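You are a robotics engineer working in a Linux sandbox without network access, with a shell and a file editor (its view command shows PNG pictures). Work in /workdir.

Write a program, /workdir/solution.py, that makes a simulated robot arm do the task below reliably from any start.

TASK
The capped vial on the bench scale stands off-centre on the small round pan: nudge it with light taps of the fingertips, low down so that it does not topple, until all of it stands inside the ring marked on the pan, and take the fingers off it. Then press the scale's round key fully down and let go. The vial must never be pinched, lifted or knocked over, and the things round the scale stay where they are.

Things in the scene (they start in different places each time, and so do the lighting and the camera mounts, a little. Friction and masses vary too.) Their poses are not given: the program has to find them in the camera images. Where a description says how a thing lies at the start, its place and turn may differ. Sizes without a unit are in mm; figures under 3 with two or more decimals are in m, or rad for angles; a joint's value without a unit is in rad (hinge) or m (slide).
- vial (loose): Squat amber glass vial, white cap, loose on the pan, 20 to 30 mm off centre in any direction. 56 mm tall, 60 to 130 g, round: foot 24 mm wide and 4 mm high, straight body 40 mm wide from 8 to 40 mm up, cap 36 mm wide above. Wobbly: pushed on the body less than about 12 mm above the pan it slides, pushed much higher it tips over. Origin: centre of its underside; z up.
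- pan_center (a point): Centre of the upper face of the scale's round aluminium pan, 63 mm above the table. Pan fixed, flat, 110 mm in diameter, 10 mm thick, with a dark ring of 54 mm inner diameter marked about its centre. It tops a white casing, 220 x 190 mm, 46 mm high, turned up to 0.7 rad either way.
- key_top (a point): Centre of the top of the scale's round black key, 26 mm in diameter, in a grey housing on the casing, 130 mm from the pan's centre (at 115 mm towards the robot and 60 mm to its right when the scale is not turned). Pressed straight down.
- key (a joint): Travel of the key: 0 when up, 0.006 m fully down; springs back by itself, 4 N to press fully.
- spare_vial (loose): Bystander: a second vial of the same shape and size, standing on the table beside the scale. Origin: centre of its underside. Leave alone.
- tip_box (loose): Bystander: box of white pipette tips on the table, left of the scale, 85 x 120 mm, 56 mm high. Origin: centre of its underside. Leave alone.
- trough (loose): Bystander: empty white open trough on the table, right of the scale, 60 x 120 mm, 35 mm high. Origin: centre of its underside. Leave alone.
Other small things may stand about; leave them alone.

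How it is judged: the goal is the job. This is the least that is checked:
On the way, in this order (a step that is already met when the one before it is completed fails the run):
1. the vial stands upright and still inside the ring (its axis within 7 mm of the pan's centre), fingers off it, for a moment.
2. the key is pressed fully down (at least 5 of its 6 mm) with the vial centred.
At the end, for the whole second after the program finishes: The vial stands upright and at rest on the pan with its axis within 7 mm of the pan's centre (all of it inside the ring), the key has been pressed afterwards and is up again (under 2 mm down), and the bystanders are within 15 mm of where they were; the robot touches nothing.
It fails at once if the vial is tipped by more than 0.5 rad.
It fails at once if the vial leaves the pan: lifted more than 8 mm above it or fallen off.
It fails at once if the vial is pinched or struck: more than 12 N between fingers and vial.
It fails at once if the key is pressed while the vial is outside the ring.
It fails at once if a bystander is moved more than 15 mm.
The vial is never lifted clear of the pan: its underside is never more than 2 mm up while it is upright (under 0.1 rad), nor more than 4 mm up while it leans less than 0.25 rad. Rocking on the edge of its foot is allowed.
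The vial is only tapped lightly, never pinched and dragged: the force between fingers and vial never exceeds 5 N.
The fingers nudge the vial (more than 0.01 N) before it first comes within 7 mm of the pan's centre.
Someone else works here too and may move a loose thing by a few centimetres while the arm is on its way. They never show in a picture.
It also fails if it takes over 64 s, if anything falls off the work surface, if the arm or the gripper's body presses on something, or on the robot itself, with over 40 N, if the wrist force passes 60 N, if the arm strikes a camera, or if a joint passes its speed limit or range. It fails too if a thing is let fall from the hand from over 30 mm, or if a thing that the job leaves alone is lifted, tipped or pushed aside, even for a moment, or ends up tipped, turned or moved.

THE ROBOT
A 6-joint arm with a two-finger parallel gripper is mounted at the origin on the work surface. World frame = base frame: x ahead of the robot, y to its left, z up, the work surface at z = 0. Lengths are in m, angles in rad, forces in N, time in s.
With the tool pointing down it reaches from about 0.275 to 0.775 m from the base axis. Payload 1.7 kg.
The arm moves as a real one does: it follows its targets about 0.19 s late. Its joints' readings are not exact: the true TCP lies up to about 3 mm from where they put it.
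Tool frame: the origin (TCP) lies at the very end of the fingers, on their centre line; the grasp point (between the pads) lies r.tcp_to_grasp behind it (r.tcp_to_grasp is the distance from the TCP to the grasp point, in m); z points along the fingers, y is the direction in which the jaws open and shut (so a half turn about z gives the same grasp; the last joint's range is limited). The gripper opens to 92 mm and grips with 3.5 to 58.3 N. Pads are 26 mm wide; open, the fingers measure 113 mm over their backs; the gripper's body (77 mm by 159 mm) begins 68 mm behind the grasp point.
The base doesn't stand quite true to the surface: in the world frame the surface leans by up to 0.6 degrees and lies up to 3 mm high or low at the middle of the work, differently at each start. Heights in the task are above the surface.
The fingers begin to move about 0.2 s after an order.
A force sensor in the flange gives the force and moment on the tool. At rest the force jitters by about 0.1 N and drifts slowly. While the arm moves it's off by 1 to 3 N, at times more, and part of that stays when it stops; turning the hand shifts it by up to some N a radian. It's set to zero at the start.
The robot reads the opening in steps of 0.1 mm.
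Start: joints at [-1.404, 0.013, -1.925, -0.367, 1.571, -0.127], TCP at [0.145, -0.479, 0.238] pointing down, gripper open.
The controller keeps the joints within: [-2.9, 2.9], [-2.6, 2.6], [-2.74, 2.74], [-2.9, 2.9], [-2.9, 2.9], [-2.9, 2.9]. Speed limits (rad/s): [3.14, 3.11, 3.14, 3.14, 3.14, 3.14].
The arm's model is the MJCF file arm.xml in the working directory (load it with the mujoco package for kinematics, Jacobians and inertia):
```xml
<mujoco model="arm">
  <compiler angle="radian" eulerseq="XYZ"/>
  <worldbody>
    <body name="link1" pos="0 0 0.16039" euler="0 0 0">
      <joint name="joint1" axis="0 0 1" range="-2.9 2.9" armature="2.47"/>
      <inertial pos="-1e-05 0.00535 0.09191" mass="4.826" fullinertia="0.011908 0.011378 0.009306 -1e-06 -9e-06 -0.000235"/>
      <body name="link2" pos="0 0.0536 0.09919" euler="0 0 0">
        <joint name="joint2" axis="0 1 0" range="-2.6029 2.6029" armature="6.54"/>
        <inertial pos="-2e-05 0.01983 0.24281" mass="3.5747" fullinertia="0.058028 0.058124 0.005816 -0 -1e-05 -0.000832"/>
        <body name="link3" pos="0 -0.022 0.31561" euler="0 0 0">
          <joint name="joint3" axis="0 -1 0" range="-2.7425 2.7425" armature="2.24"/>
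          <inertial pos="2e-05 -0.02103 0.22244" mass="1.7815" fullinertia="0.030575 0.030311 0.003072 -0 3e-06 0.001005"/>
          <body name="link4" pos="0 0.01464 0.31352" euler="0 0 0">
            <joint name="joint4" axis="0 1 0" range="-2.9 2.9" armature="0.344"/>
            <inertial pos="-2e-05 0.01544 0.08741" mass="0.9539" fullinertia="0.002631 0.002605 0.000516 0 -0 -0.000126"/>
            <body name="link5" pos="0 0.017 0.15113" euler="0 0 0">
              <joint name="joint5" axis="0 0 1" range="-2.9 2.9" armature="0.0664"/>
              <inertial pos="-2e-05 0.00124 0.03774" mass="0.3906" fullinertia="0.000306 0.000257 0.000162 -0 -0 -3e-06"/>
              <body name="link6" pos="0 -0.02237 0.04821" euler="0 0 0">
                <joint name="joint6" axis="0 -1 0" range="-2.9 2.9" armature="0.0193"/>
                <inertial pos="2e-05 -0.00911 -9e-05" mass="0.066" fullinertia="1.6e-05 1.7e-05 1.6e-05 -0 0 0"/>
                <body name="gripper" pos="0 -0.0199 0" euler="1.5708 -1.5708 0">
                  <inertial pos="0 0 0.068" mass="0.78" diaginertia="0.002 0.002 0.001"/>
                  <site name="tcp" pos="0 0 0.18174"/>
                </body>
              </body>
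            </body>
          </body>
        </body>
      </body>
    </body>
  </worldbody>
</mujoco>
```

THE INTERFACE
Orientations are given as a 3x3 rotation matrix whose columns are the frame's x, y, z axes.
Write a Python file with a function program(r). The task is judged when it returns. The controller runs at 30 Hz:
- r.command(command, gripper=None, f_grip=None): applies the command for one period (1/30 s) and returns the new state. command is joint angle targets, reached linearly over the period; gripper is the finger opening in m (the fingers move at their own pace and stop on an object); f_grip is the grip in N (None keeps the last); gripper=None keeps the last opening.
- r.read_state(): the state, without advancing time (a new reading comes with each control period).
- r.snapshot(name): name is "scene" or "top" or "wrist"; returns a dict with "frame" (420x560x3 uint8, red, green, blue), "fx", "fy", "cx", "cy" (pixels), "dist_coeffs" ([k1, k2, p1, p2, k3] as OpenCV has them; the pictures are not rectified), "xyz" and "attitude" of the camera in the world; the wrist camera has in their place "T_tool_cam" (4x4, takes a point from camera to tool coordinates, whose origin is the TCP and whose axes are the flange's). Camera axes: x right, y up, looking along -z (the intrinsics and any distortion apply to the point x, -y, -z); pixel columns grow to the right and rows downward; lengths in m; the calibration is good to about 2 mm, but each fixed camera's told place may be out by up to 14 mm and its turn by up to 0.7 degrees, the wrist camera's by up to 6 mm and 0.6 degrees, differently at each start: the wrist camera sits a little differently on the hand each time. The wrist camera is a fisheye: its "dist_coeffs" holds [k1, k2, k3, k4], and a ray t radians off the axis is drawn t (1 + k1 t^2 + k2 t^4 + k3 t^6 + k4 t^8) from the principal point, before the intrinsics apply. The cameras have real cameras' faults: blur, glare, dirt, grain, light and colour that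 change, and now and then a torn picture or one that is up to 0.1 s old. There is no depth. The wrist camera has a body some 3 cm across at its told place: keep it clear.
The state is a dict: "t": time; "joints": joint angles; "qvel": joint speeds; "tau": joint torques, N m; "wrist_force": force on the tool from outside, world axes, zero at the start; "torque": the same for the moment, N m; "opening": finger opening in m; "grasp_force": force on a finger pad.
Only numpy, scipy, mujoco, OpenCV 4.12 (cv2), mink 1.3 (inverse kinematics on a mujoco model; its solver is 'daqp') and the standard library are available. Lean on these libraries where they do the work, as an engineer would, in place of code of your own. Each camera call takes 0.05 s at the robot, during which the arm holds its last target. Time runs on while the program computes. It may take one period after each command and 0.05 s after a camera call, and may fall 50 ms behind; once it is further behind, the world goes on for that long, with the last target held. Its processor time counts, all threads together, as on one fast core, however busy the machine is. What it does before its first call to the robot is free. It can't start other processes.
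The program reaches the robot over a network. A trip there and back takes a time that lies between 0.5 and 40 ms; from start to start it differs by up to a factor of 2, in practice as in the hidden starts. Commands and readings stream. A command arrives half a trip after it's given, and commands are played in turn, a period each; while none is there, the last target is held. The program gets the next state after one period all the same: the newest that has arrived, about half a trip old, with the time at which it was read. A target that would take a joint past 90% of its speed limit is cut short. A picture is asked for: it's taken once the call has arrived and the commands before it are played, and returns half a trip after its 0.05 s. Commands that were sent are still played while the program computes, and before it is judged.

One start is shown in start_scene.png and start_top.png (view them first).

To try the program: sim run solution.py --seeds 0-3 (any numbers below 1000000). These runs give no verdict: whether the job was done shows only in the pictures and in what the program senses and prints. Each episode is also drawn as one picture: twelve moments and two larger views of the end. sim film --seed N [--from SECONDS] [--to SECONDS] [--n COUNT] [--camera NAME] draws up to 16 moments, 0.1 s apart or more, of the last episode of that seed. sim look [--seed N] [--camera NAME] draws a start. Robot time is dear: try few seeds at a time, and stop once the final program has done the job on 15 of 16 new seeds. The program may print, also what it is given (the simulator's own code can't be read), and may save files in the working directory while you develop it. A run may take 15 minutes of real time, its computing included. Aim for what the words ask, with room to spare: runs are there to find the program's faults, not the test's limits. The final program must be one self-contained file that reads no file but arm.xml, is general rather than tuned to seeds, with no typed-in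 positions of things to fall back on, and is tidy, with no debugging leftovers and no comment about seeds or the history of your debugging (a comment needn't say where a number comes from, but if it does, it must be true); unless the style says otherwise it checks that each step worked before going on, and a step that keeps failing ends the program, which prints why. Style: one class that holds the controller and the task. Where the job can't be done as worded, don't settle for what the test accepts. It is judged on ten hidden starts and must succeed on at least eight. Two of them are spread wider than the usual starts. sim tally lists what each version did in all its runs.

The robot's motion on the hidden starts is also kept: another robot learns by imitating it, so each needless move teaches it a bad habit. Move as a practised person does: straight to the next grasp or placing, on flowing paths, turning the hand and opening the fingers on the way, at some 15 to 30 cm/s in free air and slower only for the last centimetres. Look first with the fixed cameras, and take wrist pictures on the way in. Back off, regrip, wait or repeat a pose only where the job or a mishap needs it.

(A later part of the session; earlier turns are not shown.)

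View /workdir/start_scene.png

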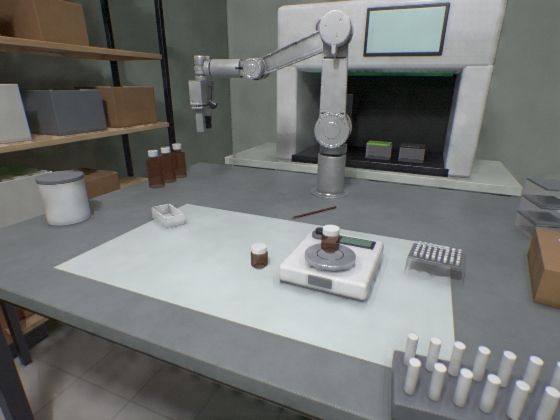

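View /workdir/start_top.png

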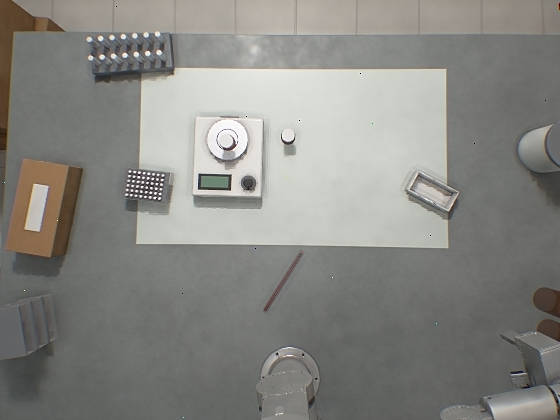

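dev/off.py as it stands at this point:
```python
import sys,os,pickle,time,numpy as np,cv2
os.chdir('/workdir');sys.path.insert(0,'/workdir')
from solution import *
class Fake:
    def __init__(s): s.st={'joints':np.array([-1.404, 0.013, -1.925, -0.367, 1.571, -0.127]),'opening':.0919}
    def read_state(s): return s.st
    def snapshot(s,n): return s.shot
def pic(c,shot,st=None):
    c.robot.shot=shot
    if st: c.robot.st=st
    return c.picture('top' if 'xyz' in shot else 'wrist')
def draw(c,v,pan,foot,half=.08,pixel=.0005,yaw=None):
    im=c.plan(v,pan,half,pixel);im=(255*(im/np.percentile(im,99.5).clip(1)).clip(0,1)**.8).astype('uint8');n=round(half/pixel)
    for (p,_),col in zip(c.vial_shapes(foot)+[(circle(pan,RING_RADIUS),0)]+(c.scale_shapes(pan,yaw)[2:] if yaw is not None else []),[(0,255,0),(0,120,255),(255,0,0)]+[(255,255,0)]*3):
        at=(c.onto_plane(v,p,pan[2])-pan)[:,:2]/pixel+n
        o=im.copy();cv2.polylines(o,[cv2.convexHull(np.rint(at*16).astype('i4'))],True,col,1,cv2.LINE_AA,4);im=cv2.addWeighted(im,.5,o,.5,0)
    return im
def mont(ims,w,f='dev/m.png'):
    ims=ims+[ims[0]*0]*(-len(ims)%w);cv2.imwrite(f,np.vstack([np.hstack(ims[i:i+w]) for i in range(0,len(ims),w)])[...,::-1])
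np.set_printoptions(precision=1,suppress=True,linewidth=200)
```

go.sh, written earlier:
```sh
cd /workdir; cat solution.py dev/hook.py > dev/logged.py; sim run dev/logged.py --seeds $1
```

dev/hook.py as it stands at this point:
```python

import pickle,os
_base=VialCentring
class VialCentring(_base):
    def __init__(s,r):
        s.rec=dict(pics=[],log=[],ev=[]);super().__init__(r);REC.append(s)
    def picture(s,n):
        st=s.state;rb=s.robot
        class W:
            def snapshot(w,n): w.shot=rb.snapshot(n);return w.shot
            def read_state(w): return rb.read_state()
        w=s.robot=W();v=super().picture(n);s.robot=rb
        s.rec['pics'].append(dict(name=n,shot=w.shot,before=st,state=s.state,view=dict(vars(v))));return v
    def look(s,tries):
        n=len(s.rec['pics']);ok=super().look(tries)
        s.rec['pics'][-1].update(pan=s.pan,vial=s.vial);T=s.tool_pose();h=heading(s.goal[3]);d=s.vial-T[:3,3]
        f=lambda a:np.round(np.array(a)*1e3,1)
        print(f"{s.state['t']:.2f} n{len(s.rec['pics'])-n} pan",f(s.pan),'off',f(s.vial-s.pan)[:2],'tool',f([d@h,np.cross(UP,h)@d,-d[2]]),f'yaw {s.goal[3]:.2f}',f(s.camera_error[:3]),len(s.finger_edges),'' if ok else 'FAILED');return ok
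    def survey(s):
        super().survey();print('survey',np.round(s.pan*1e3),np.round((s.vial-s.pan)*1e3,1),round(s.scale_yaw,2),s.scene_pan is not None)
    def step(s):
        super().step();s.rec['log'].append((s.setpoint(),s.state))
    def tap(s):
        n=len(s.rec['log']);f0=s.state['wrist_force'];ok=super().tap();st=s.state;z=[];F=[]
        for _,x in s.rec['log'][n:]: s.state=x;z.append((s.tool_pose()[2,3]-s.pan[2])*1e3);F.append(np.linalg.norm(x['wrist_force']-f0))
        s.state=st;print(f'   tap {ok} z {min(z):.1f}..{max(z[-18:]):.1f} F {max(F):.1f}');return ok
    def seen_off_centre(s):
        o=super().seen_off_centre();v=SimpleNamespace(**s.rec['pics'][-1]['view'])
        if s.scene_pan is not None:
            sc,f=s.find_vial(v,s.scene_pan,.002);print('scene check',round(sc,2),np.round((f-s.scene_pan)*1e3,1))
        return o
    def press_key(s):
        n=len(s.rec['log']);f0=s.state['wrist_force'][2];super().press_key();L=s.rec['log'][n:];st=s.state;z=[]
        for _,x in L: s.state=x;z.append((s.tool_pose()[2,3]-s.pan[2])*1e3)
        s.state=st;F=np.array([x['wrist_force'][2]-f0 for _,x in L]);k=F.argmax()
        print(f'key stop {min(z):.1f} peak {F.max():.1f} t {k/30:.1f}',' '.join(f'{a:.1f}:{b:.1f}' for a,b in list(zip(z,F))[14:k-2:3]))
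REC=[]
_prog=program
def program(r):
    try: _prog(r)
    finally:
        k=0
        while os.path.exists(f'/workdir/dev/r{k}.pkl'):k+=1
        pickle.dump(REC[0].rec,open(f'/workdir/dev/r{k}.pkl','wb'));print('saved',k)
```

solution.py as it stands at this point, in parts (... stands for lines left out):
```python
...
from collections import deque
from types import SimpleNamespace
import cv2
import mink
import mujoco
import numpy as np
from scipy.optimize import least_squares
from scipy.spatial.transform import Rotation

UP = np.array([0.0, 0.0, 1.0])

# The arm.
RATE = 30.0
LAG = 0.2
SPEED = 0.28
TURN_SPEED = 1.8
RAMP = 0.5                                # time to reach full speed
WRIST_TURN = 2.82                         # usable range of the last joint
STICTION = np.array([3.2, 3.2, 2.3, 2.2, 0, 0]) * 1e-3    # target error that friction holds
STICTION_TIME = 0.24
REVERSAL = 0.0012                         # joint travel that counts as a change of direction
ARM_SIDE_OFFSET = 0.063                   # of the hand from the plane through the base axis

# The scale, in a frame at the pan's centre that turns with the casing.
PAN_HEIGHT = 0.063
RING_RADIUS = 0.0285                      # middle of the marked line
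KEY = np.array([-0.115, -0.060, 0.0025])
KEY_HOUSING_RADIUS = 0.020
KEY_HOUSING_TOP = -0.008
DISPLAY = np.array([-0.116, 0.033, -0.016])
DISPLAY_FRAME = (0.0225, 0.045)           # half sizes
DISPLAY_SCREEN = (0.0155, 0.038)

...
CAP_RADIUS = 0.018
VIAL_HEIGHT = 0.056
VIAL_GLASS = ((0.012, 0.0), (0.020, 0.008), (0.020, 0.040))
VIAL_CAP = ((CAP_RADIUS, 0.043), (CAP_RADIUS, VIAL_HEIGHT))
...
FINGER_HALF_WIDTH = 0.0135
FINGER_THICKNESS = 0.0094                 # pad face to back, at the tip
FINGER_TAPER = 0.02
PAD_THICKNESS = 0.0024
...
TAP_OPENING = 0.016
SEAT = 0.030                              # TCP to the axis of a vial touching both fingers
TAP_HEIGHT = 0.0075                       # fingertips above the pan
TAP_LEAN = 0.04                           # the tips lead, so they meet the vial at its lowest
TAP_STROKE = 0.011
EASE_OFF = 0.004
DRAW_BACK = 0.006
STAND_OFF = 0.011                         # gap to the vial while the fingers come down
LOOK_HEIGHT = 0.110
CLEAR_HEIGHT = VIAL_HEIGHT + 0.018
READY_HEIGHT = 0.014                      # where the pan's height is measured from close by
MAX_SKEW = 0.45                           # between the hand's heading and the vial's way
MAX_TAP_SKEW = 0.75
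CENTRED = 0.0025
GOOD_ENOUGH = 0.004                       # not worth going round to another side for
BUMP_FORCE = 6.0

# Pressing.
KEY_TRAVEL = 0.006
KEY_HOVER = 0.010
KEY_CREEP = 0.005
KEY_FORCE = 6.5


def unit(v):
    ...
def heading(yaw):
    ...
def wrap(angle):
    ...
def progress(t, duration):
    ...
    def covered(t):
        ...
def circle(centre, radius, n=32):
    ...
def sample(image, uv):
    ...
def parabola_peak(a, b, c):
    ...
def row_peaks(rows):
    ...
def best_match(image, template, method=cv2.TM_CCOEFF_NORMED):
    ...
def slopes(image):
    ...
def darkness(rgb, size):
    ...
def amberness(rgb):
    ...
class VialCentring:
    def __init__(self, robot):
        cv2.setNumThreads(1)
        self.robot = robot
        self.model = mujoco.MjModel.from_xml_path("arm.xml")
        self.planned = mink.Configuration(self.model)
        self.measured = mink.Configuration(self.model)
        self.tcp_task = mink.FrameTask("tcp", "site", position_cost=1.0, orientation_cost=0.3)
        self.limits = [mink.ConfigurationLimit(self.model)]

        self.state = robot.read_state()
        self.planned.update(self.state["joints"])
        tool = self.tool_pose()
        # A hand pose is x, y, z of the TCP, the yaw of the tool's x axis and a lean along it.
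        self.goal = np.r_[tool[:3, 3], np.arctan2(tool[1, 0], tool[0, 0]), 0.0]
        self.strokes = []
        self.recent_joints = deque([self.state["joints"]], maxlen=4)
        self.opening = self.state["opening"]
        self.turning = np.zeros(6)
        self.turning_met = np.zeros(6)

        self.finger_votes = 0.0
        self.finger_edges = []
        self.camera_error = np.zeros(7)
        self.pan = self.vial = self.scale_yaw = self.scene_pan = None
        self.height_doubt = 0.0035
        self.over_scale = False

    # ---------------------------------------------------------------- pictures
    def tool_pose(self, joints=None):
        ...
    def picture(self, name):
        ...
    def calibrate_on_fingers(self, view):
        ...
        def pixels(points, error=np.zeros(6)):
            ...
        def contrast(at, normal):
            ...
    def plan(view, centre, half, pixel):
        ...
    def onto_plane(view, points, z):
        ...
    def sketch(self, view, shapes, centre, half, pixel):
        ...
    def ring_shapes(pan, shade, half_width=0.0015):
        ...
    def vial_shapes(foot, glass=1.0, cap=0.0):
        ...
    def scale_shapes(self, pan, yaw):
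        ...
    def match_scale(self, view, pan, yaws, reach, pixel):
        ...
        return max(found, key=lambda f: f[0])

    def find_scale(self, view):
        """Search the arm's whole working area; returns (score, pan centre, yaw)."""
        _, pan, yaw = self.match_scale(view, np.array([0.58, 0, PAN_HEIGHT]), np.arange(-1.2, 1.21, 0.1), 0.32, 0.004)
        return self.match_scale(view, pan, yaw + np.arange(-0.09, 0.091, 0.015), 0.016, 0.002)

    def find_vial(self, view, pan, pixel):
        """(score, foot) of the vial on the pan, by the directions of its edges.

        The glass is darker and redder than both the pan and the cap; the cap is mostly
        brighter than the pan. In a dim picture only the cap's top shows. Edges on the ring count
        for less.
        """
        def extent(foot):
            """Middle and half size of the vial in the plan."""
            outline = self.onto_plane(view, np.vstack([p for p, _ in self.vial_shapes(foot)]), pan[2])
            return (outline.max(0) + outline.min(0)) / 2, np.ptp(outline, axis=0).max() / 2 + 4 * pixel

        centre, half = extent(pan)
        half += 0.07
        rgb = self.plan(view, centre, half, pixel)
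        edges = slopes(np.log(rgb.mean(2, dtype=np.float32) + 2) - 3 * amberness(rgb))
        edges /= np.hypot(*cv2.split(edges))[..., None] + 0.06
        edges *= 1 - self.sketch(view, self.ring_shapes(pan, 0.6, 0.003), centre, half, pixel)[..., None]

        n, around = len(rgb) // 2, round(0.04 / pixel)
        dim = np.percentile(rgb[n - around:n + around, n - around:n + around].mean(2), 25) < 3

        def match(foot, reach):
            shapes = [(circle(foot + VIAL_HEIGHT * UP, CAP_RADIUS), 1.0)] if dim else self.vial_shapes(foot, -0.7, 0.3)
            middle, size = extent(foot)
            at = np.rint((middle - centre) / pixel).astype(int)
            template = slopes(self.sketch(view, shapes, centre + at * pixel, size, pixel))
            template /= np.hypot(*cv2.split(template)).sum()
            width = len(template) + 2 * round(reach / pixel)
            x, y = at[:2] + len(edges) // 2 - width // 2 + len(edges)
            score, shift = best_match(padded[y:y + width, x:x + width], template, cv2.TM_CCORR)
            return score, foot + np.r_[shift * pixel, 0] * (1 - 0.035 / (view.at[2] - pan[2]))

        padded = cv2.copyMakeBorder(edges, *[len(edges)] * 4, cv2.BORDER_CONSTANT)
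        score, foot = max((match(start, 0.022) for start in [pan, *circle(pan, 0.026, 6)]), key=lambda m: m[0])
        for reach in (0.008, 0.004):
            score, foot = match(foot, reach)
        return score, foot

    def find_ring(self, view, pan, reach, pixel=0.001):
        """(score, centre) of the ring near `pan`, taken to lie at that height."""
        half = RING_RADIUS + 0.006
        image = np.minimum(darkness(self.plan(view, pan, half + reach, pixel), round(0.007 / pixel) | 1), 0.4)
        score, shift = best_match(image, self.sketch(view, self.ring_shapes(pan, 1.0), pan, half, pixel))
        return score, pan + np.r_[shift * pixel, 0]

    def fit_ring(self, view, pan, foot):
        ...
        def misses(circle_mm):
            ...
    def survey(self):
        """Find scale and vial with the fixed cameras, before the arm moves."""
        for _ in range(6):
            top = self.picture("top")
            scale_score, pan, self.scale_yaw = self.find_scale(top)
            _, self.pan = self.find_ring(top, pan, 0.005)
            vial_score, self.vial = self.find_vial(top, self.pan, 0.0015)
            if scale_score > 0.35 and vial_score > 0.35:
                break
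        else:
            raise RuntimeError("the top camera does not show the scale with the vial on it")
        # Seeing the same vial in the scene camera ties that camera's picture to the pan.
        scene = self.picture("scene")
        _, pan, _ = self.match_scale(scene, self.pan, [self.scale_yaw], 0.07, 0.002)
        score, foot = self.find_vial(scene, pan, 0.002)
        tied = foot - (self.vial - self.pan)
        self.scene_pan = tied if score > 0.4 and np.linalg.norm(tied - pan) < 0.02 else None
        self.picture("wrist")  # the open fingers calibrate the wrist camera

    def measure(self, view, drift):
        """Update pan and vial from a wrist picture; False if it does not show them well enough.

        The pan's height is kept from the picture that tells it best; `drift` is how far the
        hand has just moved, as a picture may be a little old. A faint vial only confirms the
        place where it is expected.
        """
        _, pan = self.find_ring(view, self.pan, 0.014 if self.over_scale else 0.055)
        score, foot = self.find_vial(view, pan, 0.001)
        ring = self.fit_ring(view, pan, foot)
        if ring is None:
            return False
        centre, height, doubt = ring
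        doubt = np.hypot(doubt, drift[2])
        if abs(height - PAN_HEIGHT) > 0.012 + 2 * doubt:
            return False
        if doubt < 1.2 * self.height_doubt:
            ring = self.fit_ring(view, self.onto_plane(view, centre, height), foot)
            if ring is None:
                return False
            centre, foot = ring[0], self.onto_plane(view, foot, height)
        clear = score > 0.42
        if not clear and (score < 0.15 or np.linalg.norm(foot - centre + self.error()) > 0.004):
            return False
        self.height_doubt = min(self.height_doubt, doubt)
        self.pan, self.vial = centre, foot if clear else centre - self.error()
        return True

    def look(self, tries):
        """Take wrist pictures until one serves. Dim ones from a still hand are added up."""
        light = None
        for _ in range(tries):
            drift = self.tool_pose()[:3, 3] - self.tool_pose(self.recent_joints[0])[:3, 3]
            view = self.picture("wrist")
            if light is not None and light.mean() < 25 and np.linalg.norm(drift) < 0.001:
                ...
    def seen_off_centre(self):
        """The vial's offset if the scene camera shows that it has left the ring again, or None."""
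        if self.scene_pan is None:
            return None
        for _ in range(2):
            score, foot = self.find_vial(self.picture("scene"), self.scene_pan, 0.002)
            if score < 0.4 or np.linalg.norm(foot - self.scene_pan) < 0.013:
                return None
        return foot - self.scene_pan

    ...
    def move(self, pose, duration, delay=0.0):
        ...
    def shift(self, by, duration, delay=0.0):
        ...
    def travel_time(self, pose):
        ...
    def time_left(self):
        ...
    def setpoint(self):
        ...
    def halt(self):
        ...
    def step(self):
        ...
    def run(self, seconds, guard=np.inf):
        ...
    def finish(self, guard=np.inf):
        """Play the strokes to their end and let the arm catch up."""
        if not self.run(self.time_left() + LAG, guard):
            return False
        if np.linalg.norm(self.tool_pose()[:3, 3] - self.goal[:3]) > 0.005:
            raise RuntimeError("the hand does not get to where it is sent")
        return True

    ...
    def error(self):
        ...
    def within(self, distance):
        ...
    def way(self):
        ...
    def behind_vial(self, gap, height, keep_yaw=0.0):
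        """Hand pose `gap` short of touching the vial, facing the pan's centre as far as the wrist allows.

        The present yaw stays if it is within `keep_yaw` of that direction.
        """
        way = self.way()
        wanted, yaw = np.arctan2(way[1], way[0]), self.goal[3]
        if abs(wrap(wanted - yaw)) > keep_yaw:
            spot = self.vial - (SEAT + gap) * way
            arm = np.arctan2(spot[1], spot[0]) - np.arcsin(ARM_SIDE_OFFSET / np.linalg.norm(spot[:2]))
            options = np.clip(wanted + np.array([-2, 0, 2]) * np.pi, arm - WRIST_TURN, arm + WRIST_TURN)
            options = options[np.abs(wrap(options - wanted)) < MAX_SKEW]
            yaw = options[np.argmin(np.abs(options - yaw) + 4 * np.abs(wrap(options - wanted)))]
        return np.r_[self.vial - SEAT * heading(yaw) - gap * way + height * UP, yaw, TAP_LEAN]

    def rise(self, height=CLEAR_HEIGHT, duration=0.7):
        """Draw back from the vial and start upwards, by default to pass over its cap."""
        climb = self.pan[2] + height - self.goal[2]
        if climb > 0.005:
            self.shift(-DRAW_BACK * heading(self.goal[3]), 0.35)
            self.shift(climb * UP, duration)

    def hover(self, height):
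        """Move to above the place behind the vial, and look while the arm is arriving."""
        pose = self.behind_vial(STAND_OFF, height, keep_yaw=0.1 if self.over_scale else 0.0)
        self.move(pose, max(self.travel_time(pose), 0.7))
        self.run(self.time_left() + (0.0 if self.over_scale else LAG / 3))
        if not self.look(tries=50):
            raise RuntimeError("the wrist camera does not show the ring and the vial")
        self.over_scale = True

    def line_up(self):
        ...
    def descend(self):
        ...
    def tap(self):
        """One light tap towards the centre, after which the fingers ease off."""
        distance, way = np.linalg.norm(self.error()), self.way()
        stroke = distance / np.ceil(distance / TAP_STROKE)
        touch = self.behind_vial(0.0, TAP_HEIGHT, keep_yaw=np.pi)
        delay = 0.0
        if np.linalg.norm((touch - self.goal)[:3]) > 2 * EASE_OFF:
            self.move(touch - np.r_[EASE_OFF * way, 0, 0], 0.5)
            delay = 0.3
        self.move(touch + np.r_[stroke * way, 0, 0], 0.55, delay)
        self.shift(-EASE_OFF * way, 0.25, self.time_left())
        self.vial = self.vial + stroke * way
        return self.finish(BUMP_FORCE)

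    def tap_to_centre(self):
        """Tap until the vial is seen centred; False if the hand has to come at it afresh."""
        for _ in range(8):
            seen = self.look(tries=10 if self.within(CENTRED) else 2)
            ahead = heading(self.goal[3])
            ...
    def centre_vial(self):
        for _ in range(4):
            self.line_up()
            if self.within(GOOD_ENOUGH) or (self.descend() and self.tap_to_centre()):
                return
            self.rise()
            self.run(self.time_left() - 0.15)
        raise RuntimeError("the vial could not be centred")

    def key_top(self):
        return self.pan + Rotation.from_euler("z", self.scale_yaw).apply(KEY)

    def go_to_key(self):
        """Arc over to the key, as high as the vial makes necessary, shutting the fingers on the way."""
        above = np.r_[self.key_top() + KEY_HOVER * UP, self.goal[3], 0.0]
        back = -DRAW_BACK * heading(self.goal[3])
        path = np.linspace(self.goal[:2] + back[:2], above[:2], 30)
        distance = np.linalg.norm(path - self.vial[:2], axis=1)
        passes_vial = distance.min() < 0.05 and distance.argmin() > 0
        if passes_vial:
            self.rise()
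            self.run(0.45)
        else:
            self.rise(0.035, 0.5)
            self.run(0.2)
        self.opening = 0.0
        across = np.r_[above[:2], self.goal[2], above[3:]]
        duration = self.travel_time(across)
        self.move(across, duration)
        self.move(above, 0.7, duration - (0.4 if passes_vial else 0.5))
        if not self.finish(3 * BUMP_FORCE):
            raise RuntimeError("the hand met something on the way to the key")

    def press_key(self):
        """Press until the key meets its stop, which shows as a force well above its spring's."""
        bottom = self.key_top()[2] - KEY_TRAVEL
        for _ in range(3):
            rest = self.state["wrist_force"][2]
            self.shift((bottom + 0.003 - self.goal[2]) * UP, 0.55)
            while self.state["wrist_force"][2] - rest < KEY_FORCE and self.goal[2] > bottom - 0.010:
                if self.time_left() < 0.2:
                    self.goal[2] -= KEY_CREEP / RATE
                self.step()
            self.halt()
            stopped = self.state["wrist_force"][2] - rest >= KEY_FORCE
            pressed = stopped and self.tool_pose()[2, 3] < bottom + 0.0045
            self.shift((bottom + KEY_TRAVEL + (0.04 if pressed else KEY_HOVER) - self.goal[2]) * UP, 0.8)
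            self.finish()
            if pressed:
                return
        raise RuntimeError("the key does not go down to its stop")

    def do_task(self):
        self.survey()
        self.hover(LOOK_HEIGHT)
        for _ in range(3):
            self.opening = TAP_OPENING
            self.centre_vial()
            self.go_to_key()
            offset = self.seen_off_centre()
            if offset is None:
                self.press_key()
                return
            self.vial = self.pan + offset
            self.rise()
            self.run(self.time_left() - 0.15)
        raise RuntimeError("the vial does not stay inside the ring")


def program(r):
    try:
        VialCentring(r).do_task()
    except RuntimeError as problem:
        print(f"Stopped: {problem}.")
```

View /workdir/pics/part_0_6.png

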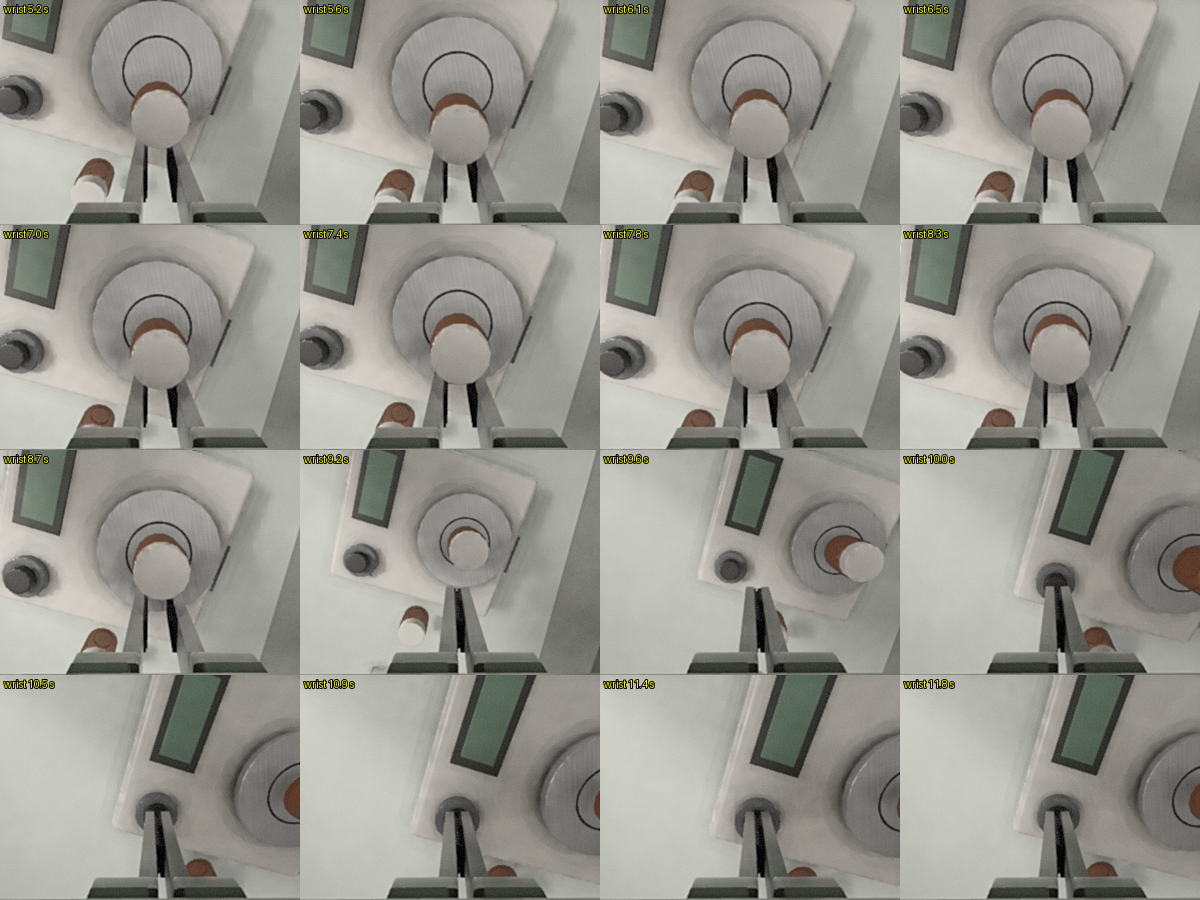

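```bash
cd /workdir; cp solution.py dev/v2.py; python - <<'E'
s=open('solution.py').read()
def rep(a,b):
    global s
    assert a in s,a
    s=s.replace(a,b)
def between(a,b,new):
    global s
    i=s.index(a);j=s.index(b,i);s=s[:i]+new+s[j:]
rep("WRIST_TURN = 2.82","WRIST_TURN = 2.78");rep("MAX_SKEW = 0.45","MAX_SKEW = 0.55")
rep("LOOK_HEIGHT = 0.110","LOOK_HEIGHT = 0.090");rep("READY_HEIGHT = 0.014","READY_HEIGHT = 0.015")
rep("-0.060, 0.0025]","-0.060, 0.003]")
between('''        for _ in range(6):
            top =''','        # Seeing the same','''        for _ in range(4):
            top = self.picture("top")
            scale_score, pan, yaw = self.find_scale(top)
            if scale_score > 0.35:
                self.scale_yaw = yaw
                self.pan = self.find_ring(top, pan, 0.005)
                vial_score, self.vial = self.find_vial(top, self.pan, 0.0015)
                if vial_score > 0.4:
                    break
        if self.pan is None:
            raise RuntimeError("the top camera does not show the scale")
''')
rep('"""(score, centre) of the ring near','"""Centre of the ring near')
rep('''        score, shift = best_match(image, self.sketch(view, self.ring_shapes(pan, 1.0), pan, half, pixel))
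        return score, pan''','''        _, shift = best_match(image, self.sketch(view, self.ring_shapes(pan, 1.0), pan, half, pixel))
        return pan''')
rep("_, pan = self.find_ring(view, self.pan, 0.014","pan = self.find_ring(view, self.pan, 0.014")
between("        clear = score > 0.42","    def look(",'''        clear = score > 0.42
        as_expected = (np.linalg.norm(foot - centre + self.error()) < 0.004
                       and (not self.over_scale or np.linalg.norm((centre - self.pan)[:2]) < 0.006))
        seen_twice = self.surprise is not None and np.linalg.norm(foot - centre - self.surprise) < 0.003
        if not (as_expected and score > 0.15 or seen_twice and clear):
            if clear:
                self.surprise = foot - centre
            return False
        self.pan, self.vial = centre, foot if clear else centre - self.error()
        self.height_doubt = min(self.height_doubt, doubt)
        self.over_scale, self.surprise = True, None
        return True

''')
rep('''A faint vial only confirms the
        place where it is expected.''','''A faint vial only confirms the
        place where it is expected, and an unexpected place has to be seen clearly twice.''')
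rep("self.scale_yaw = self.scene_pan = None\n","self.scale_yaw = self.scene_pan = self.surprise = None\n")
rep("        self.over_scale = False\n","        self.over_scale = False\n        self.tap_height = TAP_HEIGHT\n")
between("        if np.linalg.norm(self.tool_pose()[:3, 3] - self.goal","    # -----",'''        for _ in range(round(RATE)):
            if np.linalg.norm(self.tool_pose()[:3, 3] - self.goal[:3]) < 0.004:
                return True
            self.step()
        raise RuntimeError("the hand does not get to where it is sent")

    @staticmethod
    def within_wrist_range(yaw, spot):
        arm = np.arctan2(spot[1], spot[0]) - np.arcsin(ARM_SIDE_OFFSET / np.linalg.norm(spot[:2]))
        return np.clip(yaw, arm - WRIST_TURN, arm + WRIST_TURN)

''')
between("            spot = self.vial - (SEAT","            options = options[",'''            options = self.within_wrist_range(wanted + np.array([-2, 0, 2]) * np.pi, self.vial - (SEAT + gap) * way)
''')
between("    def hover(","    def tap(",'''    def approach(self):
        """Arc to above the place behind the vial and look while arriving; again if the vial has been moved."""
        for _ in range(5):
            pose = self.behind_vial(STAND_OFF, LOOK_HEIGHT)
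            dip = np.clip(self.goal[2] - pose[2], 0, 0.03)
            pose[2] += dip
            duration = self.travel_time(pose)
            self.move(pose, duration)
            self.shift(-dip * UP, 0.6, max(duration - 0.35, 0))
            self.run(self.time_left() + (-0.1 if dip > 0.01 else 0.1))
            if not self.look(tries=50):
                raise RuntimeError("the wrist camera does not show the ring and the vial")
            off = self.behind_vial(STAND_OFF, LOOK_HEIGHT, keep_yaw=0.1) - self.goal
            if np.linalg.norm(off[:2]) < 0.04 and abs(off[3]) < 0.5:
                return
        raise RuntimeError("the vial does not stay in one place")

    def descend(self):
        """Come down behind the vial, in line by the time the fingertips pass its cap."""
        self.opening = TAP_OPENING
        pose = self.behind_vial(STAND_OFF, READY_HEIGHT, keep_yaw=0.1)
        in_line = np.r_[pose[:2], self.goal[2], pose[3:]]
        duration = max(self.travel_time(in_line), 0.4)
        self.move(in_line, duration)
        self.move(pose, 0.9, duration - 0.35)
        return self.finish(BUMP_FORCE + FORCE_SHIFT * abs(self.setpoint()[3] - pose[3]))

''')
rep("BUMP_FORCE = 6.0\n","BUMP_FORCE = 6.0\nFORCE_SHIFT = 8.0                         # of the force reading, per radian that the hand turns\n")
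rep("self.behind_vial(0.0, TAP_HEIGHT,","self.behind_vial(0.0, self.tap_height,")
rep('''        self.vial = self.vial + stroke * way
        return self.finish(BUMP_FORCE)
''','''        self.vial = self.vial + stroke * way
        rest = self.state["wrist_force"][2]
        if self.finish(BUMP_FORCE):
            return True
        if self.state["wrist_force"][2] - rest > BUMP_FORCE / 2:  # a fingertip met the pan
            self.tap_height += 0.003
        return False
''')
rep("else 2)","else 3)")
rep("            self.line_up()\n","            self.approach()\n")
rep('''            self.rise()
            self.run(self.time_left() - 0.15)
        raise RuntimeError("the vial could not''','''            self.rise(LOOK_HEIGHT)
            self.run(self.time_left() - 0.15)
        raise RuntimeError("the vial could not''')
rep("def rise(self, height=CLEAR_HEIGHT, duration=0.7):","def rise(self, height, duration=0.7):")
rep("start upwards, by default to pass over its cap.","start upwards, to a height above the pan.")
rep("            self.rise()\n            self.run(0.45)","            self.rise(CLEAR_HEIGHT)\n            self.run(0.45)")
rep("        above = np.r_[self.key_top() + KEY_HOVER * UP, self.goal[3], 0.0]","        key = self.key_top()\n        above = np.r_[key + KEY_HOVER * UP, self.within_wrist_range(self.goal[3], key), 0.0]")
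rep("bottom + 0.003 - self.goal[2]) * UP, 0.55)","bottom + margin - self.goal[2]) * UP, 0.55)")
rep("- KEY_TRAVEL\n        for _","- KEY_TRAVEL\n        margin = 0.0025 + self.height_doubt\n        for _")
rep("< bottom + 0.0045","< bottom + margin + 0.002")
between("    def do_task","def program",'''    def do_task(self):
        self.survey()
        self.centre_vial()
        self.go_to_key()
        offset = self.seen_off_centre()
        if offset is not None:
            self.vial = self.pan + offset
            self.rise(LOOK_HEIGHT)
            self.run(self.time_left() - 0.15)
            self.centre_vial()
            self.go_to_key()
        self.press_key()


''')
open('solution.py','w').write(s)
E
cat > dev/hook2.py <<'E'
_b2=VialCentring
class VialCentring(_b2):
    n=0
    def survey(s):
        super().survey();s.vial=s.pan+Rotation.from_euler('z',2.0).apply(s.vial-s.pan)*1.5
    def seen_off_centre(s):
        super().seen_off_centre();return np.array([.02,.01,0])
    def press_key(s):
        s.shift((s.key_top()[2]+.004-s.goal[2])*UP,.6);s.run(1.2);f0=s.state['wrist_force'][2];o=[]
        while s.state['wrist_force'][2]-f0<8:
            s.goal[2]-=.002/RATE;s.step();o.append(((s.tool_pose()[2,3]-s.pan[2])*1e3,s.state['wrist_force'][2]-f0))
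        o=np.array(o);print(o[:len(o)//6*6].reshape(-1,6,2).mean(1).round(1).tolist(),o[-1]);s.shift(.04*UP,.8);s.finish()
E
cat solution.py dev/hook.py dev/hook2.py > dev/logged2.py; sim run dev/logged2.py --seeds 12 | cut -c1-500; sh dev/go.sh 11,13,14,15 | cut -c1-150
```

```text
seed 12: ran (29.24 s)
  peaks (forces smoothed over 0.04 s; joint_speed as a share of its limit): {'wrist_N': 12.15, 'joint_speed': 0.6}
  printed:
    survey [669.  77.  63.] [-15.6   1.9   0. ] -0.47 True
    3.84 n3 pan [670.5  67.6  63. ] off [14.2 23.3] tool [ 73.6 -20.   90.9] yaw 1.88 [-3.4 -0.2  3.5] 103 
    7.12 n2 pan [671.4  68.6  65.2] off [-17.1   1.6] tool [ 74.6 -15.3  87.7] yaw -2.12 [-3.2 -0.1  2.9] 149 
    9.17 n1 pan [670.5  69.3  66.2] off [-16.6   1.2] tool [40.8 -0.7 88.4] yaw -0.09 [-2.8 -0.5  2.6] 192 
    10.41 n1 pan [671.1  68.9  66.2] off [-15.9   1.3] tool [42.  -0.1 16.1] yaw -0.09 [-2.8 -0.5  2.6] 192 
       tap True z 6.5..7.8 F 1.6
    11.79 n1 pan [670.8  68.7  66.6] off [-8.2  0.7] tool [33.4  0.2  7.2] yaw -0.09 [-2.8 -0.5  2.6] 192 
       tap True z 6.4..8.2 F 2.0
    12.87 n1 pan [671.   68.7  66.6] off [0.3 0.4] tool [34.5  0.4  7.6] yaw -0.09 [-2.8 -0.5  2.6] 192 
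    scene check 0.51 [-1.2 -0.2  0. ]
    17.68 n4 pan [671.1  68.1  66.7] off [-0.8  1.3] tool [63.6 -0.9 90. ] yaw -2.68 [-2.8 -0.5  2.6] 192 
    [[7.1, 0.3], [6.8, 0.6], [6.3, 0.5], [6.0, 0.8], [5.6, 0.7], [5.1, 0.8], [4.8, 0.7], [4.4, 0.5], [4.0, 0.3], [3.6, 0.7], [3.1, 0.6], [2.8, 0.6], [2.4, 0.5], [2.0, 0.9], [1.6, 1.4], [1.2, 1.5], [0.8, 1.9], [0.4, 2.4], [0.0, 2.8], [-0.4, 2.9], [-0.8, 2.9], [-1.2, 2.8], [-1.6, 3.1], [-2.0, 3.5], [-2.4, 3.8], [-2.8, 4.1], [-3.2, 4.4], [-3.6, 4.5], [-3.9, 4.9]] [-4.15143159  8.33985221]
    saved 15
seed 12 drawn, picture: /workdir/pics/film_28_12.png
1 run
seed 11: ran (13.2 s, 0.07 s of it while the program computed)
  peaks (forces smoothed over 0.04 s; joint_speed as a share of its limit): {'wrist_N': 19.39, 'joint_speed': 0.37}
  printed:
    survey [630.  88.  63.] [ 5.9 10.4  0. ] -0.67 False
    3.84 n1 pan [646.1  89.6  63. ] off [5.3 9.9] tool [ 31.3  12.8 100.4] yaw -2.09 [ 3.5 -2.8 -3.1] 102 
    5.08 n1 pan [646.2  88.2  61.7] off [ 5.5 10.5] tool [41.8  0.5 17.3] yaw -2.09 [ 3.7 -2.8 -3.4] 135 
       tap True z 6.3..8.7 F 1.1
    6.45 n1 pan [645.8  88.4  61.7] off [2.5 4.8] tool [34.4 -0.4  7.6] yaw -2.09 [ 3.7 -2.7 -3.5] 151 
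       tap True z 6.3..8.6 F 2.0
    7.52 n1 pan [645.8  88.5  61.7] off [-0.5  0. ] tool [34.1 -0.5  7.5] yaw -2.09 [ 3.7 -2.7 -3.5] 151 
    key stop -3.5 peak 15.8 t 1.5 5.4:0.7 1.6:2.1 -0.1:3.1 -0.7:3.4 -1.1:3.1 -1.5:3.1 -2.1:3.4 -2.6:3.7 -3.1:3.8 -3.5:10.8
    saved 16
seed 13: ran (13.72 s, 0.12 s of it while the program computed)
  peaks (forces smoothed over 0.04 s; joint_speed as a share of its limit): {'wrist_N': 21.39, 'joint_speed': 0.4}
  printed:
    survey [663. 195.  63.] [7.7 7.8 0. ] -0.33 True
    4.24 n1 pan [645.9 183.8  63. ] off [7.9 8.1] tool [59.3 -4.  99.6] yaw -2.35 [-0.7 -3.9  1.3] 104 
    5.48 n1 pan [645.4 182.5  65.1] off [7.7 7.9] tool [43.1  0.8 14.1] yaw -2.35 [-0.7 -3.8  0.9] 149 
       tap True z 7.8..8.7 F 1.6
    6.91 n1 pan [645.  183.   65.1] off [3.9 3.4] tool [34.3 -0.3  7.3] yaw -2.35 [-0.7 -3.8  0.8] 160 
       tap True z 6.3..8.7 F 1.4
    7.98 n1 pan [645.  183.1  65.1] off [-0.3 -0.1] tool [34.  -0.8  7.4] yaw -2.35 [-0.7 -3.8  0.8] 160 
    scene check 0.64 [-0.7 -0.   0. ]
    key stop -3.0 peak 15.5 t 1.4 5.7:-0.3 1.9:1.1 0.0:2.0 -0.6:2.4 -1.0:2.5 -1.6:2.7 -2.1:3.5 -2.7:3.4 -3.0:11.7
    saved 17
seed 14: ran (12.38 s)
  peaks (forces smoothed over 0.04 s; joint_speed as a share of its limit): {'wrist_N': 16.75, 'joint_speed': 0.34}
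  printed:
    survey [ 536. -129.   63.] [ 7.5 10.7  0. ] 0.52 True
    3.02 n1 pan [ 537.6 -140.4   63. ] off [ 7.1 12. ] tool [47.7  7.1 98.5] yaw -2.18 [ 1.5 -2.2 -0.7] 107 
    4.27 n1 pan [ 537.4 -141.2   65.2] off [ 7.3 12.1] tool [41.9  0.9 13.8] yaw -2.18 [ 1.6 -2.9 -1. ] 156 
       tap True z 6.7..8.5 F 1.7
    5.64 n1 pan [ 537.1 -140.8   64.6] off [3.5 5.9] tool [34.  -0.5  8.5] yaw -2.18 [ 1.6 -2.9 -1. ] 156 
       tap True z 6.9..8.4 F 1.6
    6.72 n1 pan [ 537.1 -140.7   64.6] off [-0.5  0.1] tool [34.  -0.4  7.8] yaw -2.18 [ 1.6 -2.9 -1. ] 156 
    scene check 0.66 [ 1.  -0.4  0. ]
    key stop -2.7 peak 13.1 t 1.4 5.7:-0.6 1.8:1.9 -0.0:2.3 -0.7:3.3 -1.1:3.8 -1.6:3.1 -2.2:3.3 -2.6:8.8 -2.6:11.4
    saved 18
seed 15: ran (13.19 s, 0.05 s of it while the program computed)
  peaks (forces smoothed over 0.04 s; joint_speed as a share of its limit): {'wrist_N': 20.16, 'joint_speed': 0.35}
  printed:
    survey [652. 139.  63.] [ 13.3 -10.6   0. ] -0.63 True
    3.84 n1 pan [652.  132.9  63. ] off [ 12.9 -10.7] tool [37.9  3.7 98.8] yaw 2.47 [-1.7  4.   2.6] 100 
    5.08 n1 pan [651.1 133.4  62.9] off [ 12.8 -10.7] tool [42.3  0.3 16.2] yaw 2.47 [-1.6  3.7  2.3] 150 
       tap True z 6.9..8.7 F 2.2
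    6.44 n1 pan [651.  133.2  62.9] off [ 6.2 -5.4] tool [34.2  0.3  7.5] yaw 2.47 [-1.6  3.7  2.3] 150 
       tap True z 6.2..8.6 F 1.7
    7.51 n1 pan [651.  133.3  62.9] off [-0.4 -0.2] tool [34.   0.3  7.5] yaw 2.47 [-1.6  3.7  2.3] 150 
    scene check 0.54 [ 0.6 -0.7  0. ]
    key stop -3.0 peak 15.3 t 1.4 5.3:0.6 1.5:2.4 -0.2:2.0 -0.8:2.3 -1.2:2.9 -1.7:3.0 -2.3:3.2 -2.8:6.0 -3.0:12.7
    saved 19
seed 11 drawn, picture: /workdir/pics/film_32_11.png
seed 13 drawn, picture: /workdir/pics/film_32_13.png
seed 14 drawn, picture: /workdir/pics/film_32_14.png
seed 15 drawn, picture: /workdir/pics/film_32_15.png
4 run
```

```bash
cd /workdir/dev; cat > t9.py <<'E'
from off import *
ims=[]
R=pickle.load(open('dev/r15.pkl','rb'));c=VialCentring(Fake());P=[p for p in R['pics'] if p['name']=='wrist' and p['state']['t']>2]
pan=np.array([.671,.0685,.065])
for i,p in enumerate(P):
    v=SimpleNamespace(**p['view']);pp=c.find_ring(v,pan,.055);sv,f=c.find_vial(v,pp,.001);r=c.fit_ring(v,pp,f)
    print(i,f"{p['state']['t']:.2f} {sv:.2f}",r and (r[0][:2]*1e3,np.array(r[1:])*1e3),(f-(r[0] if r else pan))[:2]*1e3,v.rgb.mean().round());ims.append(draw(c,v,pp,f,.075,.0005))
R=pickle.load(open('dev/r16.pkl','rb'));t,w=[SimpleNamespace(**p['view']) for p in R['pics'][:2]];print([p['name'] for p in R['pics']])
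s,pan,yaw=c.find_scale(t);sv,f=c.find_vial(t,pan,.0015);ims.append(draw(c,t,pan,f,.15,.001,yaw))
s2,p2,_=c.match_scale(w,pan,[yaw],.07,.002);s3,f2=c.find_vial(w,p2,.002);ims.append(draw(c,w,p2,f2,.15,.001,yaw));print(s,sv,s2,s3,(f-pan)*1e3,(f2-p2)*1e3)
mont(ims,6)
E
python t9.py
```

View /workdir/dev/m.png

```text
0 3.55 0.45 None [15.6 20.2] 3.0
1 3.69 0.45 (array([669.6,  68. ]), array([62.1,  3.6])) [14.6 22.6] 3.0
2 3.84 0.44 (array([670.4,  67.9]), array([65.3,  2.8])) [14.4 22.9] 3.0
3 6.98 0.57 (array([671.3,  68.6]), array([63.8,  4. ])) [-17.2   1.6] 2.0
4 7.12 0.79 (array([671.4,  68.6]), array([65.3,  1.6])) [-17.3   1.7] 7.0
5 9.17 0.78 (array([670.6,  69.3]), array([66.2,  1.4])) [-16.9   1.2] 12.0
6 10.41 0.71 (array([671.2,  68.9]), array([66.2,  1.4])) [-16.3   1.2] 3.0
7 11.79 0.64 (array([670.8,  68.7]), array([66.6,  1.2])) [-8.5  0.7] 7.0
8 12.87 0.80 (array([671. ,  68.7]), array([66.5,  2.5])) [-0.4  0.4] 4.0
9 17.25 0.30 None [29.4 26.3] 0.0
10 17.39 0.45 None [-0.9  1.2] 1.0
11 17.54 0.50 (array([671.2,  67.6]), array([66.8,  2.7])) [-0.9  1.9] 3.0
12 17.68 0.74 (array([671.1,  67.9]), array([66.4,  1.6])) [-0.9  1.4] 7.0
['top', 'scene', 'wrist', 'wrist', 'wrist', 'wrist', 'wrist']
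0.7307301759719849 0.5706901550292969 0.33889541029930115 0.542910635471344 [ 6.9 12.5  0. ] [-19.    1.7   0. ]
```

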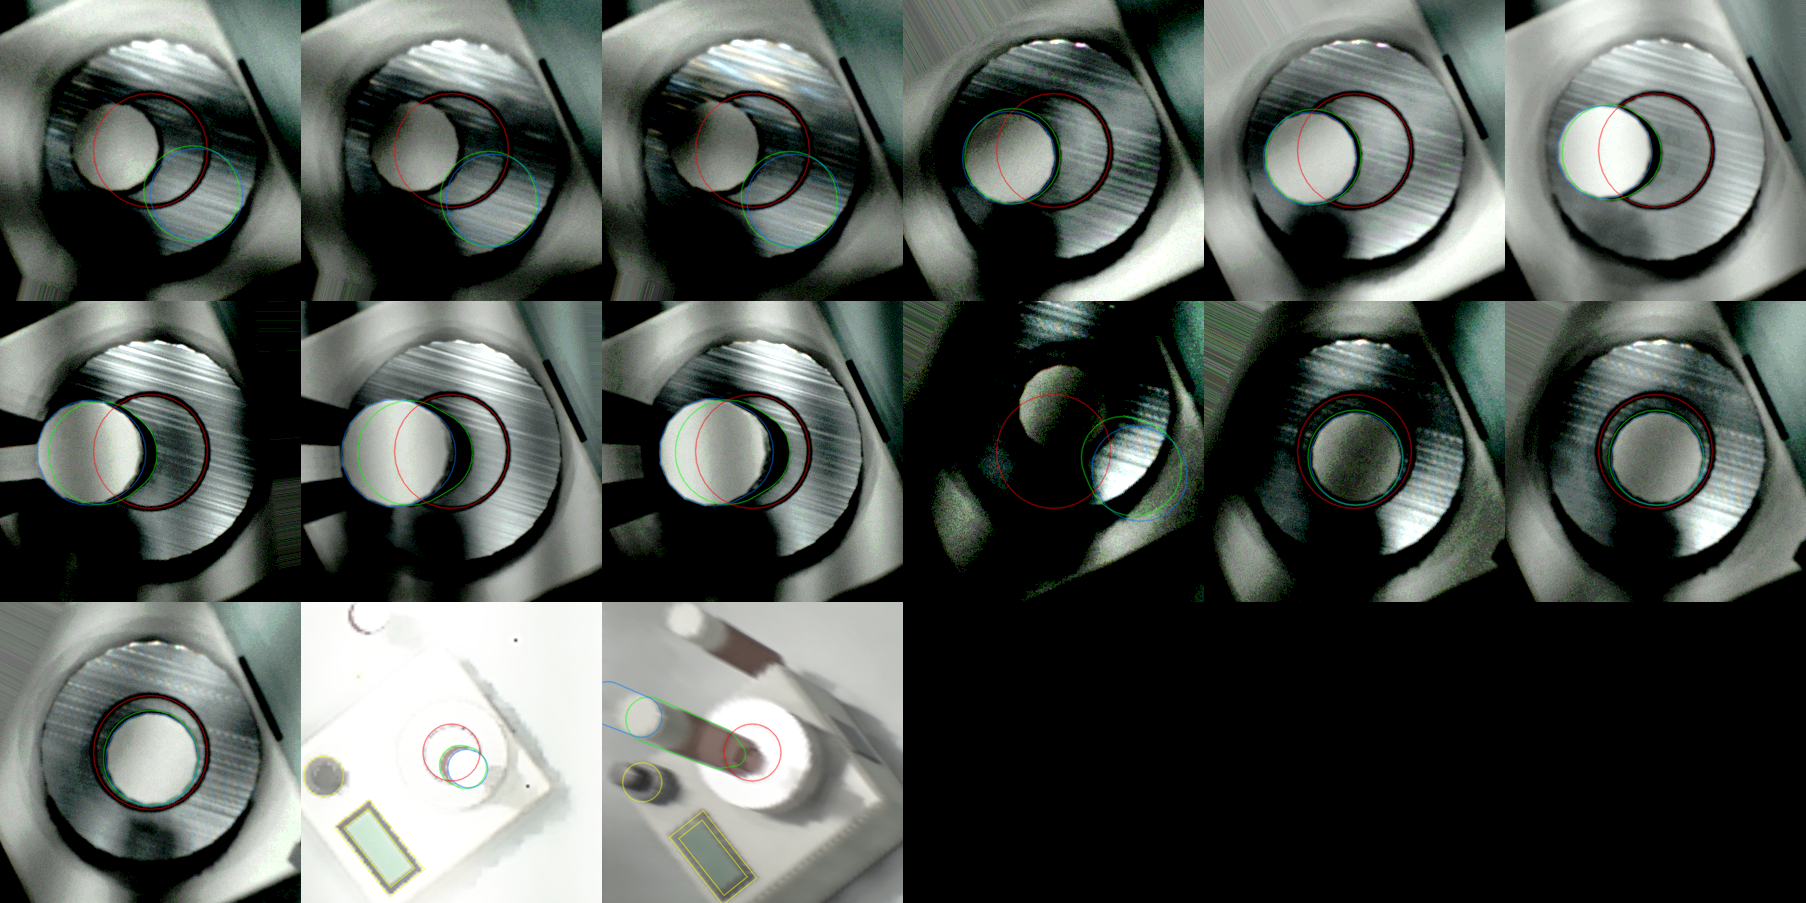

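```bash
cd /workdir; python - <<'E'
s=open('solution.py').read()
def rep(a,b):
    global s
    assert a in s,a
    s=s.replace(a,b)
def between(a,b,new):
    global s
    i=s.index(a);j=s.index(b,i);s=s[:i]+new+s[j:]
between("    def find_vial(","    def find_ring",'''    def find_vial(self, view, pan, pixel, expected=None):
        """(score, foot) of the vial seen from above, by the directions of its edges.

        The glass is darker and redder than both the pan and the cap; the cap is plain and mostly
        brighter than the pan. In a dim picture only the cap's top shows. Edges on the ring count
        for less. The `expected` foot wins unless another place fits clearly better.
        """
        def extent(foot):
            """Middle and half size of the vial in the plan."""
            outline = self.onto_plane(view, np.vstack([p for p, _ in self.vial_shapes(foot)]), pan[2])
            return (outline.max(0) + outline.min(0)) / 2, np.ptp(outline, axis=0).max() / 2 + 4 * pixel

        centre, half = extent(pan)
        half += 0.07
        rgb = self.plan(view, centre, half, pixel)
        grey = rgb.mean(2, dtype=np.float32)
        n, around = len(grey) // 2, round(0.04 / pixel)
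        dim = np.percentile(grey[n - around:n + around, n - around:n + around], 25) < 3
        edges = slopes(np.log(grey + 2) - 3 * amberness(rgb))
        strength = np.hypot(*cv2.split(edges))
        off_ring = 1 - self.sketch(view, self.ring_shapes(pan, 0.6, 0.003), centre, half, pixel)
        features = np.dstack([edges * off_ring[..., None], strength]) / (strength[..., None] + 0.06)
        features = cv2.copyMakeBorder(features, n, n, n, n, cv2.BORDER_CONSTANT)

        def match(foot, reach):
            middle, size = extent(foot)
            at = np.rint((middle - centre) / pixel).astype(int)
            top = foot + VIAL_HEIGHT * UP
            shapes = [(circle(top, CAP_RADIUS), 1.0)] if dim else self.vial_shapes(foot, -0.7, 0.3)
            outline = slopes(self.sketch(view, shapes, centre + at * pixel, size, pixel))
            plain = self.sketch(view, [(circle(top, 0.75 * CAP_RADIUS), 1.0)], centre + at * pixel, size, pixel)
            template = np.dstack([outline / np.hypot(*cv2.split(outline)).sum(), -PLAIN * plain / plain.sum()])
            width = len(template) + 2 * round(reach / pixel)
            x, y = np.clip(at[:2] + 2 * n - width // 2, 0, len(features) - width)
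            score, shift = best_match(features[y:y + width, x:x + width], template, cv2.TM_CCORR)
            return score, foot + np.r_[shift * pixel, 0] * (1 - 0.035 / (view.at[2] - pan[2]))

        score, foot = max((match(start, 0.022) for start in [pan, *circle(pan, 0.026, 6)]), key=lambda m: m[0])
        for reach in (0.008, 0.004):
            score, foot = match(foot, reach)
        if expected is not None and np.linalg.norm(foot - expected) > 0.004:
            there = match(expected, 0.004)
            if there[0] > score - 0.12:
                return there
        return score, foot

    def find_amber(self, view, pan):
        """(score, foot) of the vial seen from the side, by its colour."""
        pixel, level = 0.002, 0.024
        middle = self.onto_plane(view, pan + level * UP, pan[2])
        shapes = self.vial_shapes(pan)
        half = np.abs(self.onto_plane(view, shapes[0][0], pan[2]) - middle).max() + 0.008
        image = amberness(self.plan(view, middle, half + 0.055, pixel))
        score, shift = best_match(image, self.sketch(view, shapes, middle, half, pixel))
        return score, self.onto_plane(view, middle + np.r_[shift * pixel, 0], pan[2] + level) - level * UP

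''')
rep("self.find_vial(scene, pan, 0.002)","self.find_amber(scene, pan)")
rep('self.find_vial(self.picture("scene"), self.scene_pan, 0.002)','self.find_amber(self.picture("scene"), self.scene_pan)')
rep("score > 0.4 and np.linalg.norm(tied","score > 0.6 and np.linalg.norm(tied");rep("if score < 0.4 or","if score < 0.6 or")
rep("self.find_vial(view, pan, 0.001)","self.find_vial(view, pan, 0.001, pan - self.error())")
rep("RATE = 30.0","PLAIN = 0.5\nRATE = 30.0")
open('solution.py','w').write(s)
E
sed -i 's/s.find_vial(v,s.scene_pan,.002)/s.find_amber(v,s.scene_pan)/' dev/hook.py
cd dev; cat > bench.py <<'E'
from off import *
import solution,glob
c=VialCentring(Fake());S=[];T=[]
for k in [1,4,5,6,7,8]+list(range(9,len(glob.glob('dev/r*.pkl')))):
    R=pickle.load(open(f'dev/r{k}.pkl','rb'));P=[p for p in R['pics'] if p['name']=='wrist' and p['state']['t']>2]
    pan=np.median([q['pan'] for q in P if 'pan' in q],axis=0)
    for i,p in enumerate(P):
        q=next(q for q in P[i:] if 'pan' in q);off=(q['vial']-q['pan'])[:2]*1e3
        if k==8: off=(5,17) if i<15 else (2.5,8.7) if i<19 else (0,0)
        if k==15 and i<3: off=(-16.5,1.3)
        if k==7: off=(-21,-7.5) if i<10 else np.array(off)*.85
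        S.append((k,i,SimpleNamespace(**p['view']),pan,np.r_[off,0]/1e3))
    t,w=[SimpleNamespace(**next(p for p in R['pics'] if p['name']==n)['view']) for n in('top','scene')]
    s,pan,yaw=c.find_scale(t);pan=c.find_ring(t,pan,.005);sv,f=c.find_vial(t,pan,.0015);s2,p2,_=c.match_scale(w,pan,[yaw],.07,.002);s3,f2=c.find_amber(w,p2)
    s4,f4=c.find_amber(SimpleNamespace(**[p for p in R['pics'] if p['name']=='scene'][-1]['view']),f2-(f-pan))
    print(k,f'{s:.2f} {sv:.2f} {s3:.2f} {s4:.2f}',(f-pan)[:2]*1e3,(f2-p2-f+pan)[:2]*1e3,(f4-f2+f-pan)[:2]*1e3)
for PL in(0,.3,.6,1):
    solution.PLAIN=PL;good=[];bad=[]
    for k,i,v,pan,off in S:
        pp=c.find_ring(v,pan,.014);s,f=c.find_vial(v,pp,.001);r=c.fit_ring(v,pp,f)
        if r is None and c.fit_ring(v,pp,pp+off) is None: continue
        (good if np.linalg.norm(f-pp-off)<.004 else bad).append((round(float(s),2),k,i))
    print(PL,len(good),np.percentile([g[0] for g in good],[0,5,10,25,50])*100,sorted(bad)[::-1])
E
python bench.py
```

```text
1 0.56 0.58 0.93 0.93 [-11.8  -1.5] [-4.2  3. ] [-0.1 -0.1]
4 0.56 0.52 0.93 0.93 [ 4.3 12.7] [-4.1 -3.8] [1.3 0.1]
5 0.69 0.63 0.82 0.81 [ 7.3 -8.7] [-2.9 -4.8] [-0.5  1.8]
6 0.63 0.58 0.82 0.79 [-23.3   2.9] [0.6 4.3] [-0.6  0.8]
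7 0.63 0.61 0.90 0.89 [-20.5  -6.6] [-2.4  3.1] [ 0.5 -0.5]
8 0.63 0.60 0.90 0.89 [ 5.2 16. ] [-7.6 -4.3] [1.8 0.3]
9 0.70 0.49 0.89 0.89 [ -3.1 -11.3] [-9.4 -3.3] [3.1 1.6]
10 0.63 0.60 0.90 0.90 [ 5.2 16. ] [-7.6 -4.3] [2.  0.1]
11 0.63 0.61 0.90 0.87 [-20.5  -6.6] [-2.4  3.1] [-0.7 -1.6]
12 0.77 0.61 0.79 0.83 [  3.4 -25.8] [-4.1  0.3] [0.1 0.4]
13 0.63 0.58 0.93 0.92 [-7.9  2.9] [-4.   1.2] [1.  0.4]
14 0.74 0.64 0.79 0.80 [13.9 -2.7] [-2.6  1.3] [-0.9  0.1]
15 0.65 0.50 0.91 0.89 [-15.7   1.9] [-6.7  1.9] [0.5 2. ]
16 0.73 0.58 0.89 0.88 [ 5.9 10.4] [-5.4 -0.9] [ 6.4 10.5]
17 0.57 0.52 0.91 0.92 [7.6 7.8] [-6.3 -1.4] [ 0.3 -0. ]
18 0.61 0.53 0.88 0.89 [ 7.5 10.7] [-7.1 -1.1] [1.2 0.2]
19 0.68 0.61 0.86 0.89 [ 13.3 -10.6] [-3.8  1.4] [ 1.8 -0.4]
0 97 [26. 33. 46. 57. 62.] [(0.45, 15, 1), (0.44, 15, 0), (0.41, 15, 2), (0.28, 8, 19), (0.24, 8, 16), (0.24, 8, 15), (0.23, 10, 5), (0.22, 8, 21), (0.22, 8, 20), (0.21, 10, 6), (0.21, 8, 18)]
0.3 99 [12. 21. 30. 49. 57.] [(0.3, 15, 1), (0.29, 15, 0), (0.25, 15, 2), (0.21, 8, 20), (0.19, 8, 21), (0.17, 8, 19), (0.11, 8, 18), (0.1, 8, 16), (0.1, 8, 15)]
0.6 103 [ 2.  7. 10. 36. 52.] [(0.14, 15, 1), (0.14, 15, 0), (0.1, 15, 2), (0.08, 10, 7), (0.05, 8, 19)]
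1 99 [-4.   1.   4.8 30.  46. ] [(0.01, 10, 7), (0.0, 10, 6), (-0.0, 10, 3), (0.0, 8, 14), (0.0, 8, 7), (0.0, 8, 6), (0.0, 8, 5), (-0.05, 15, 1), (-0.07, 15, 10), (-0.09, 15, 2)]
```

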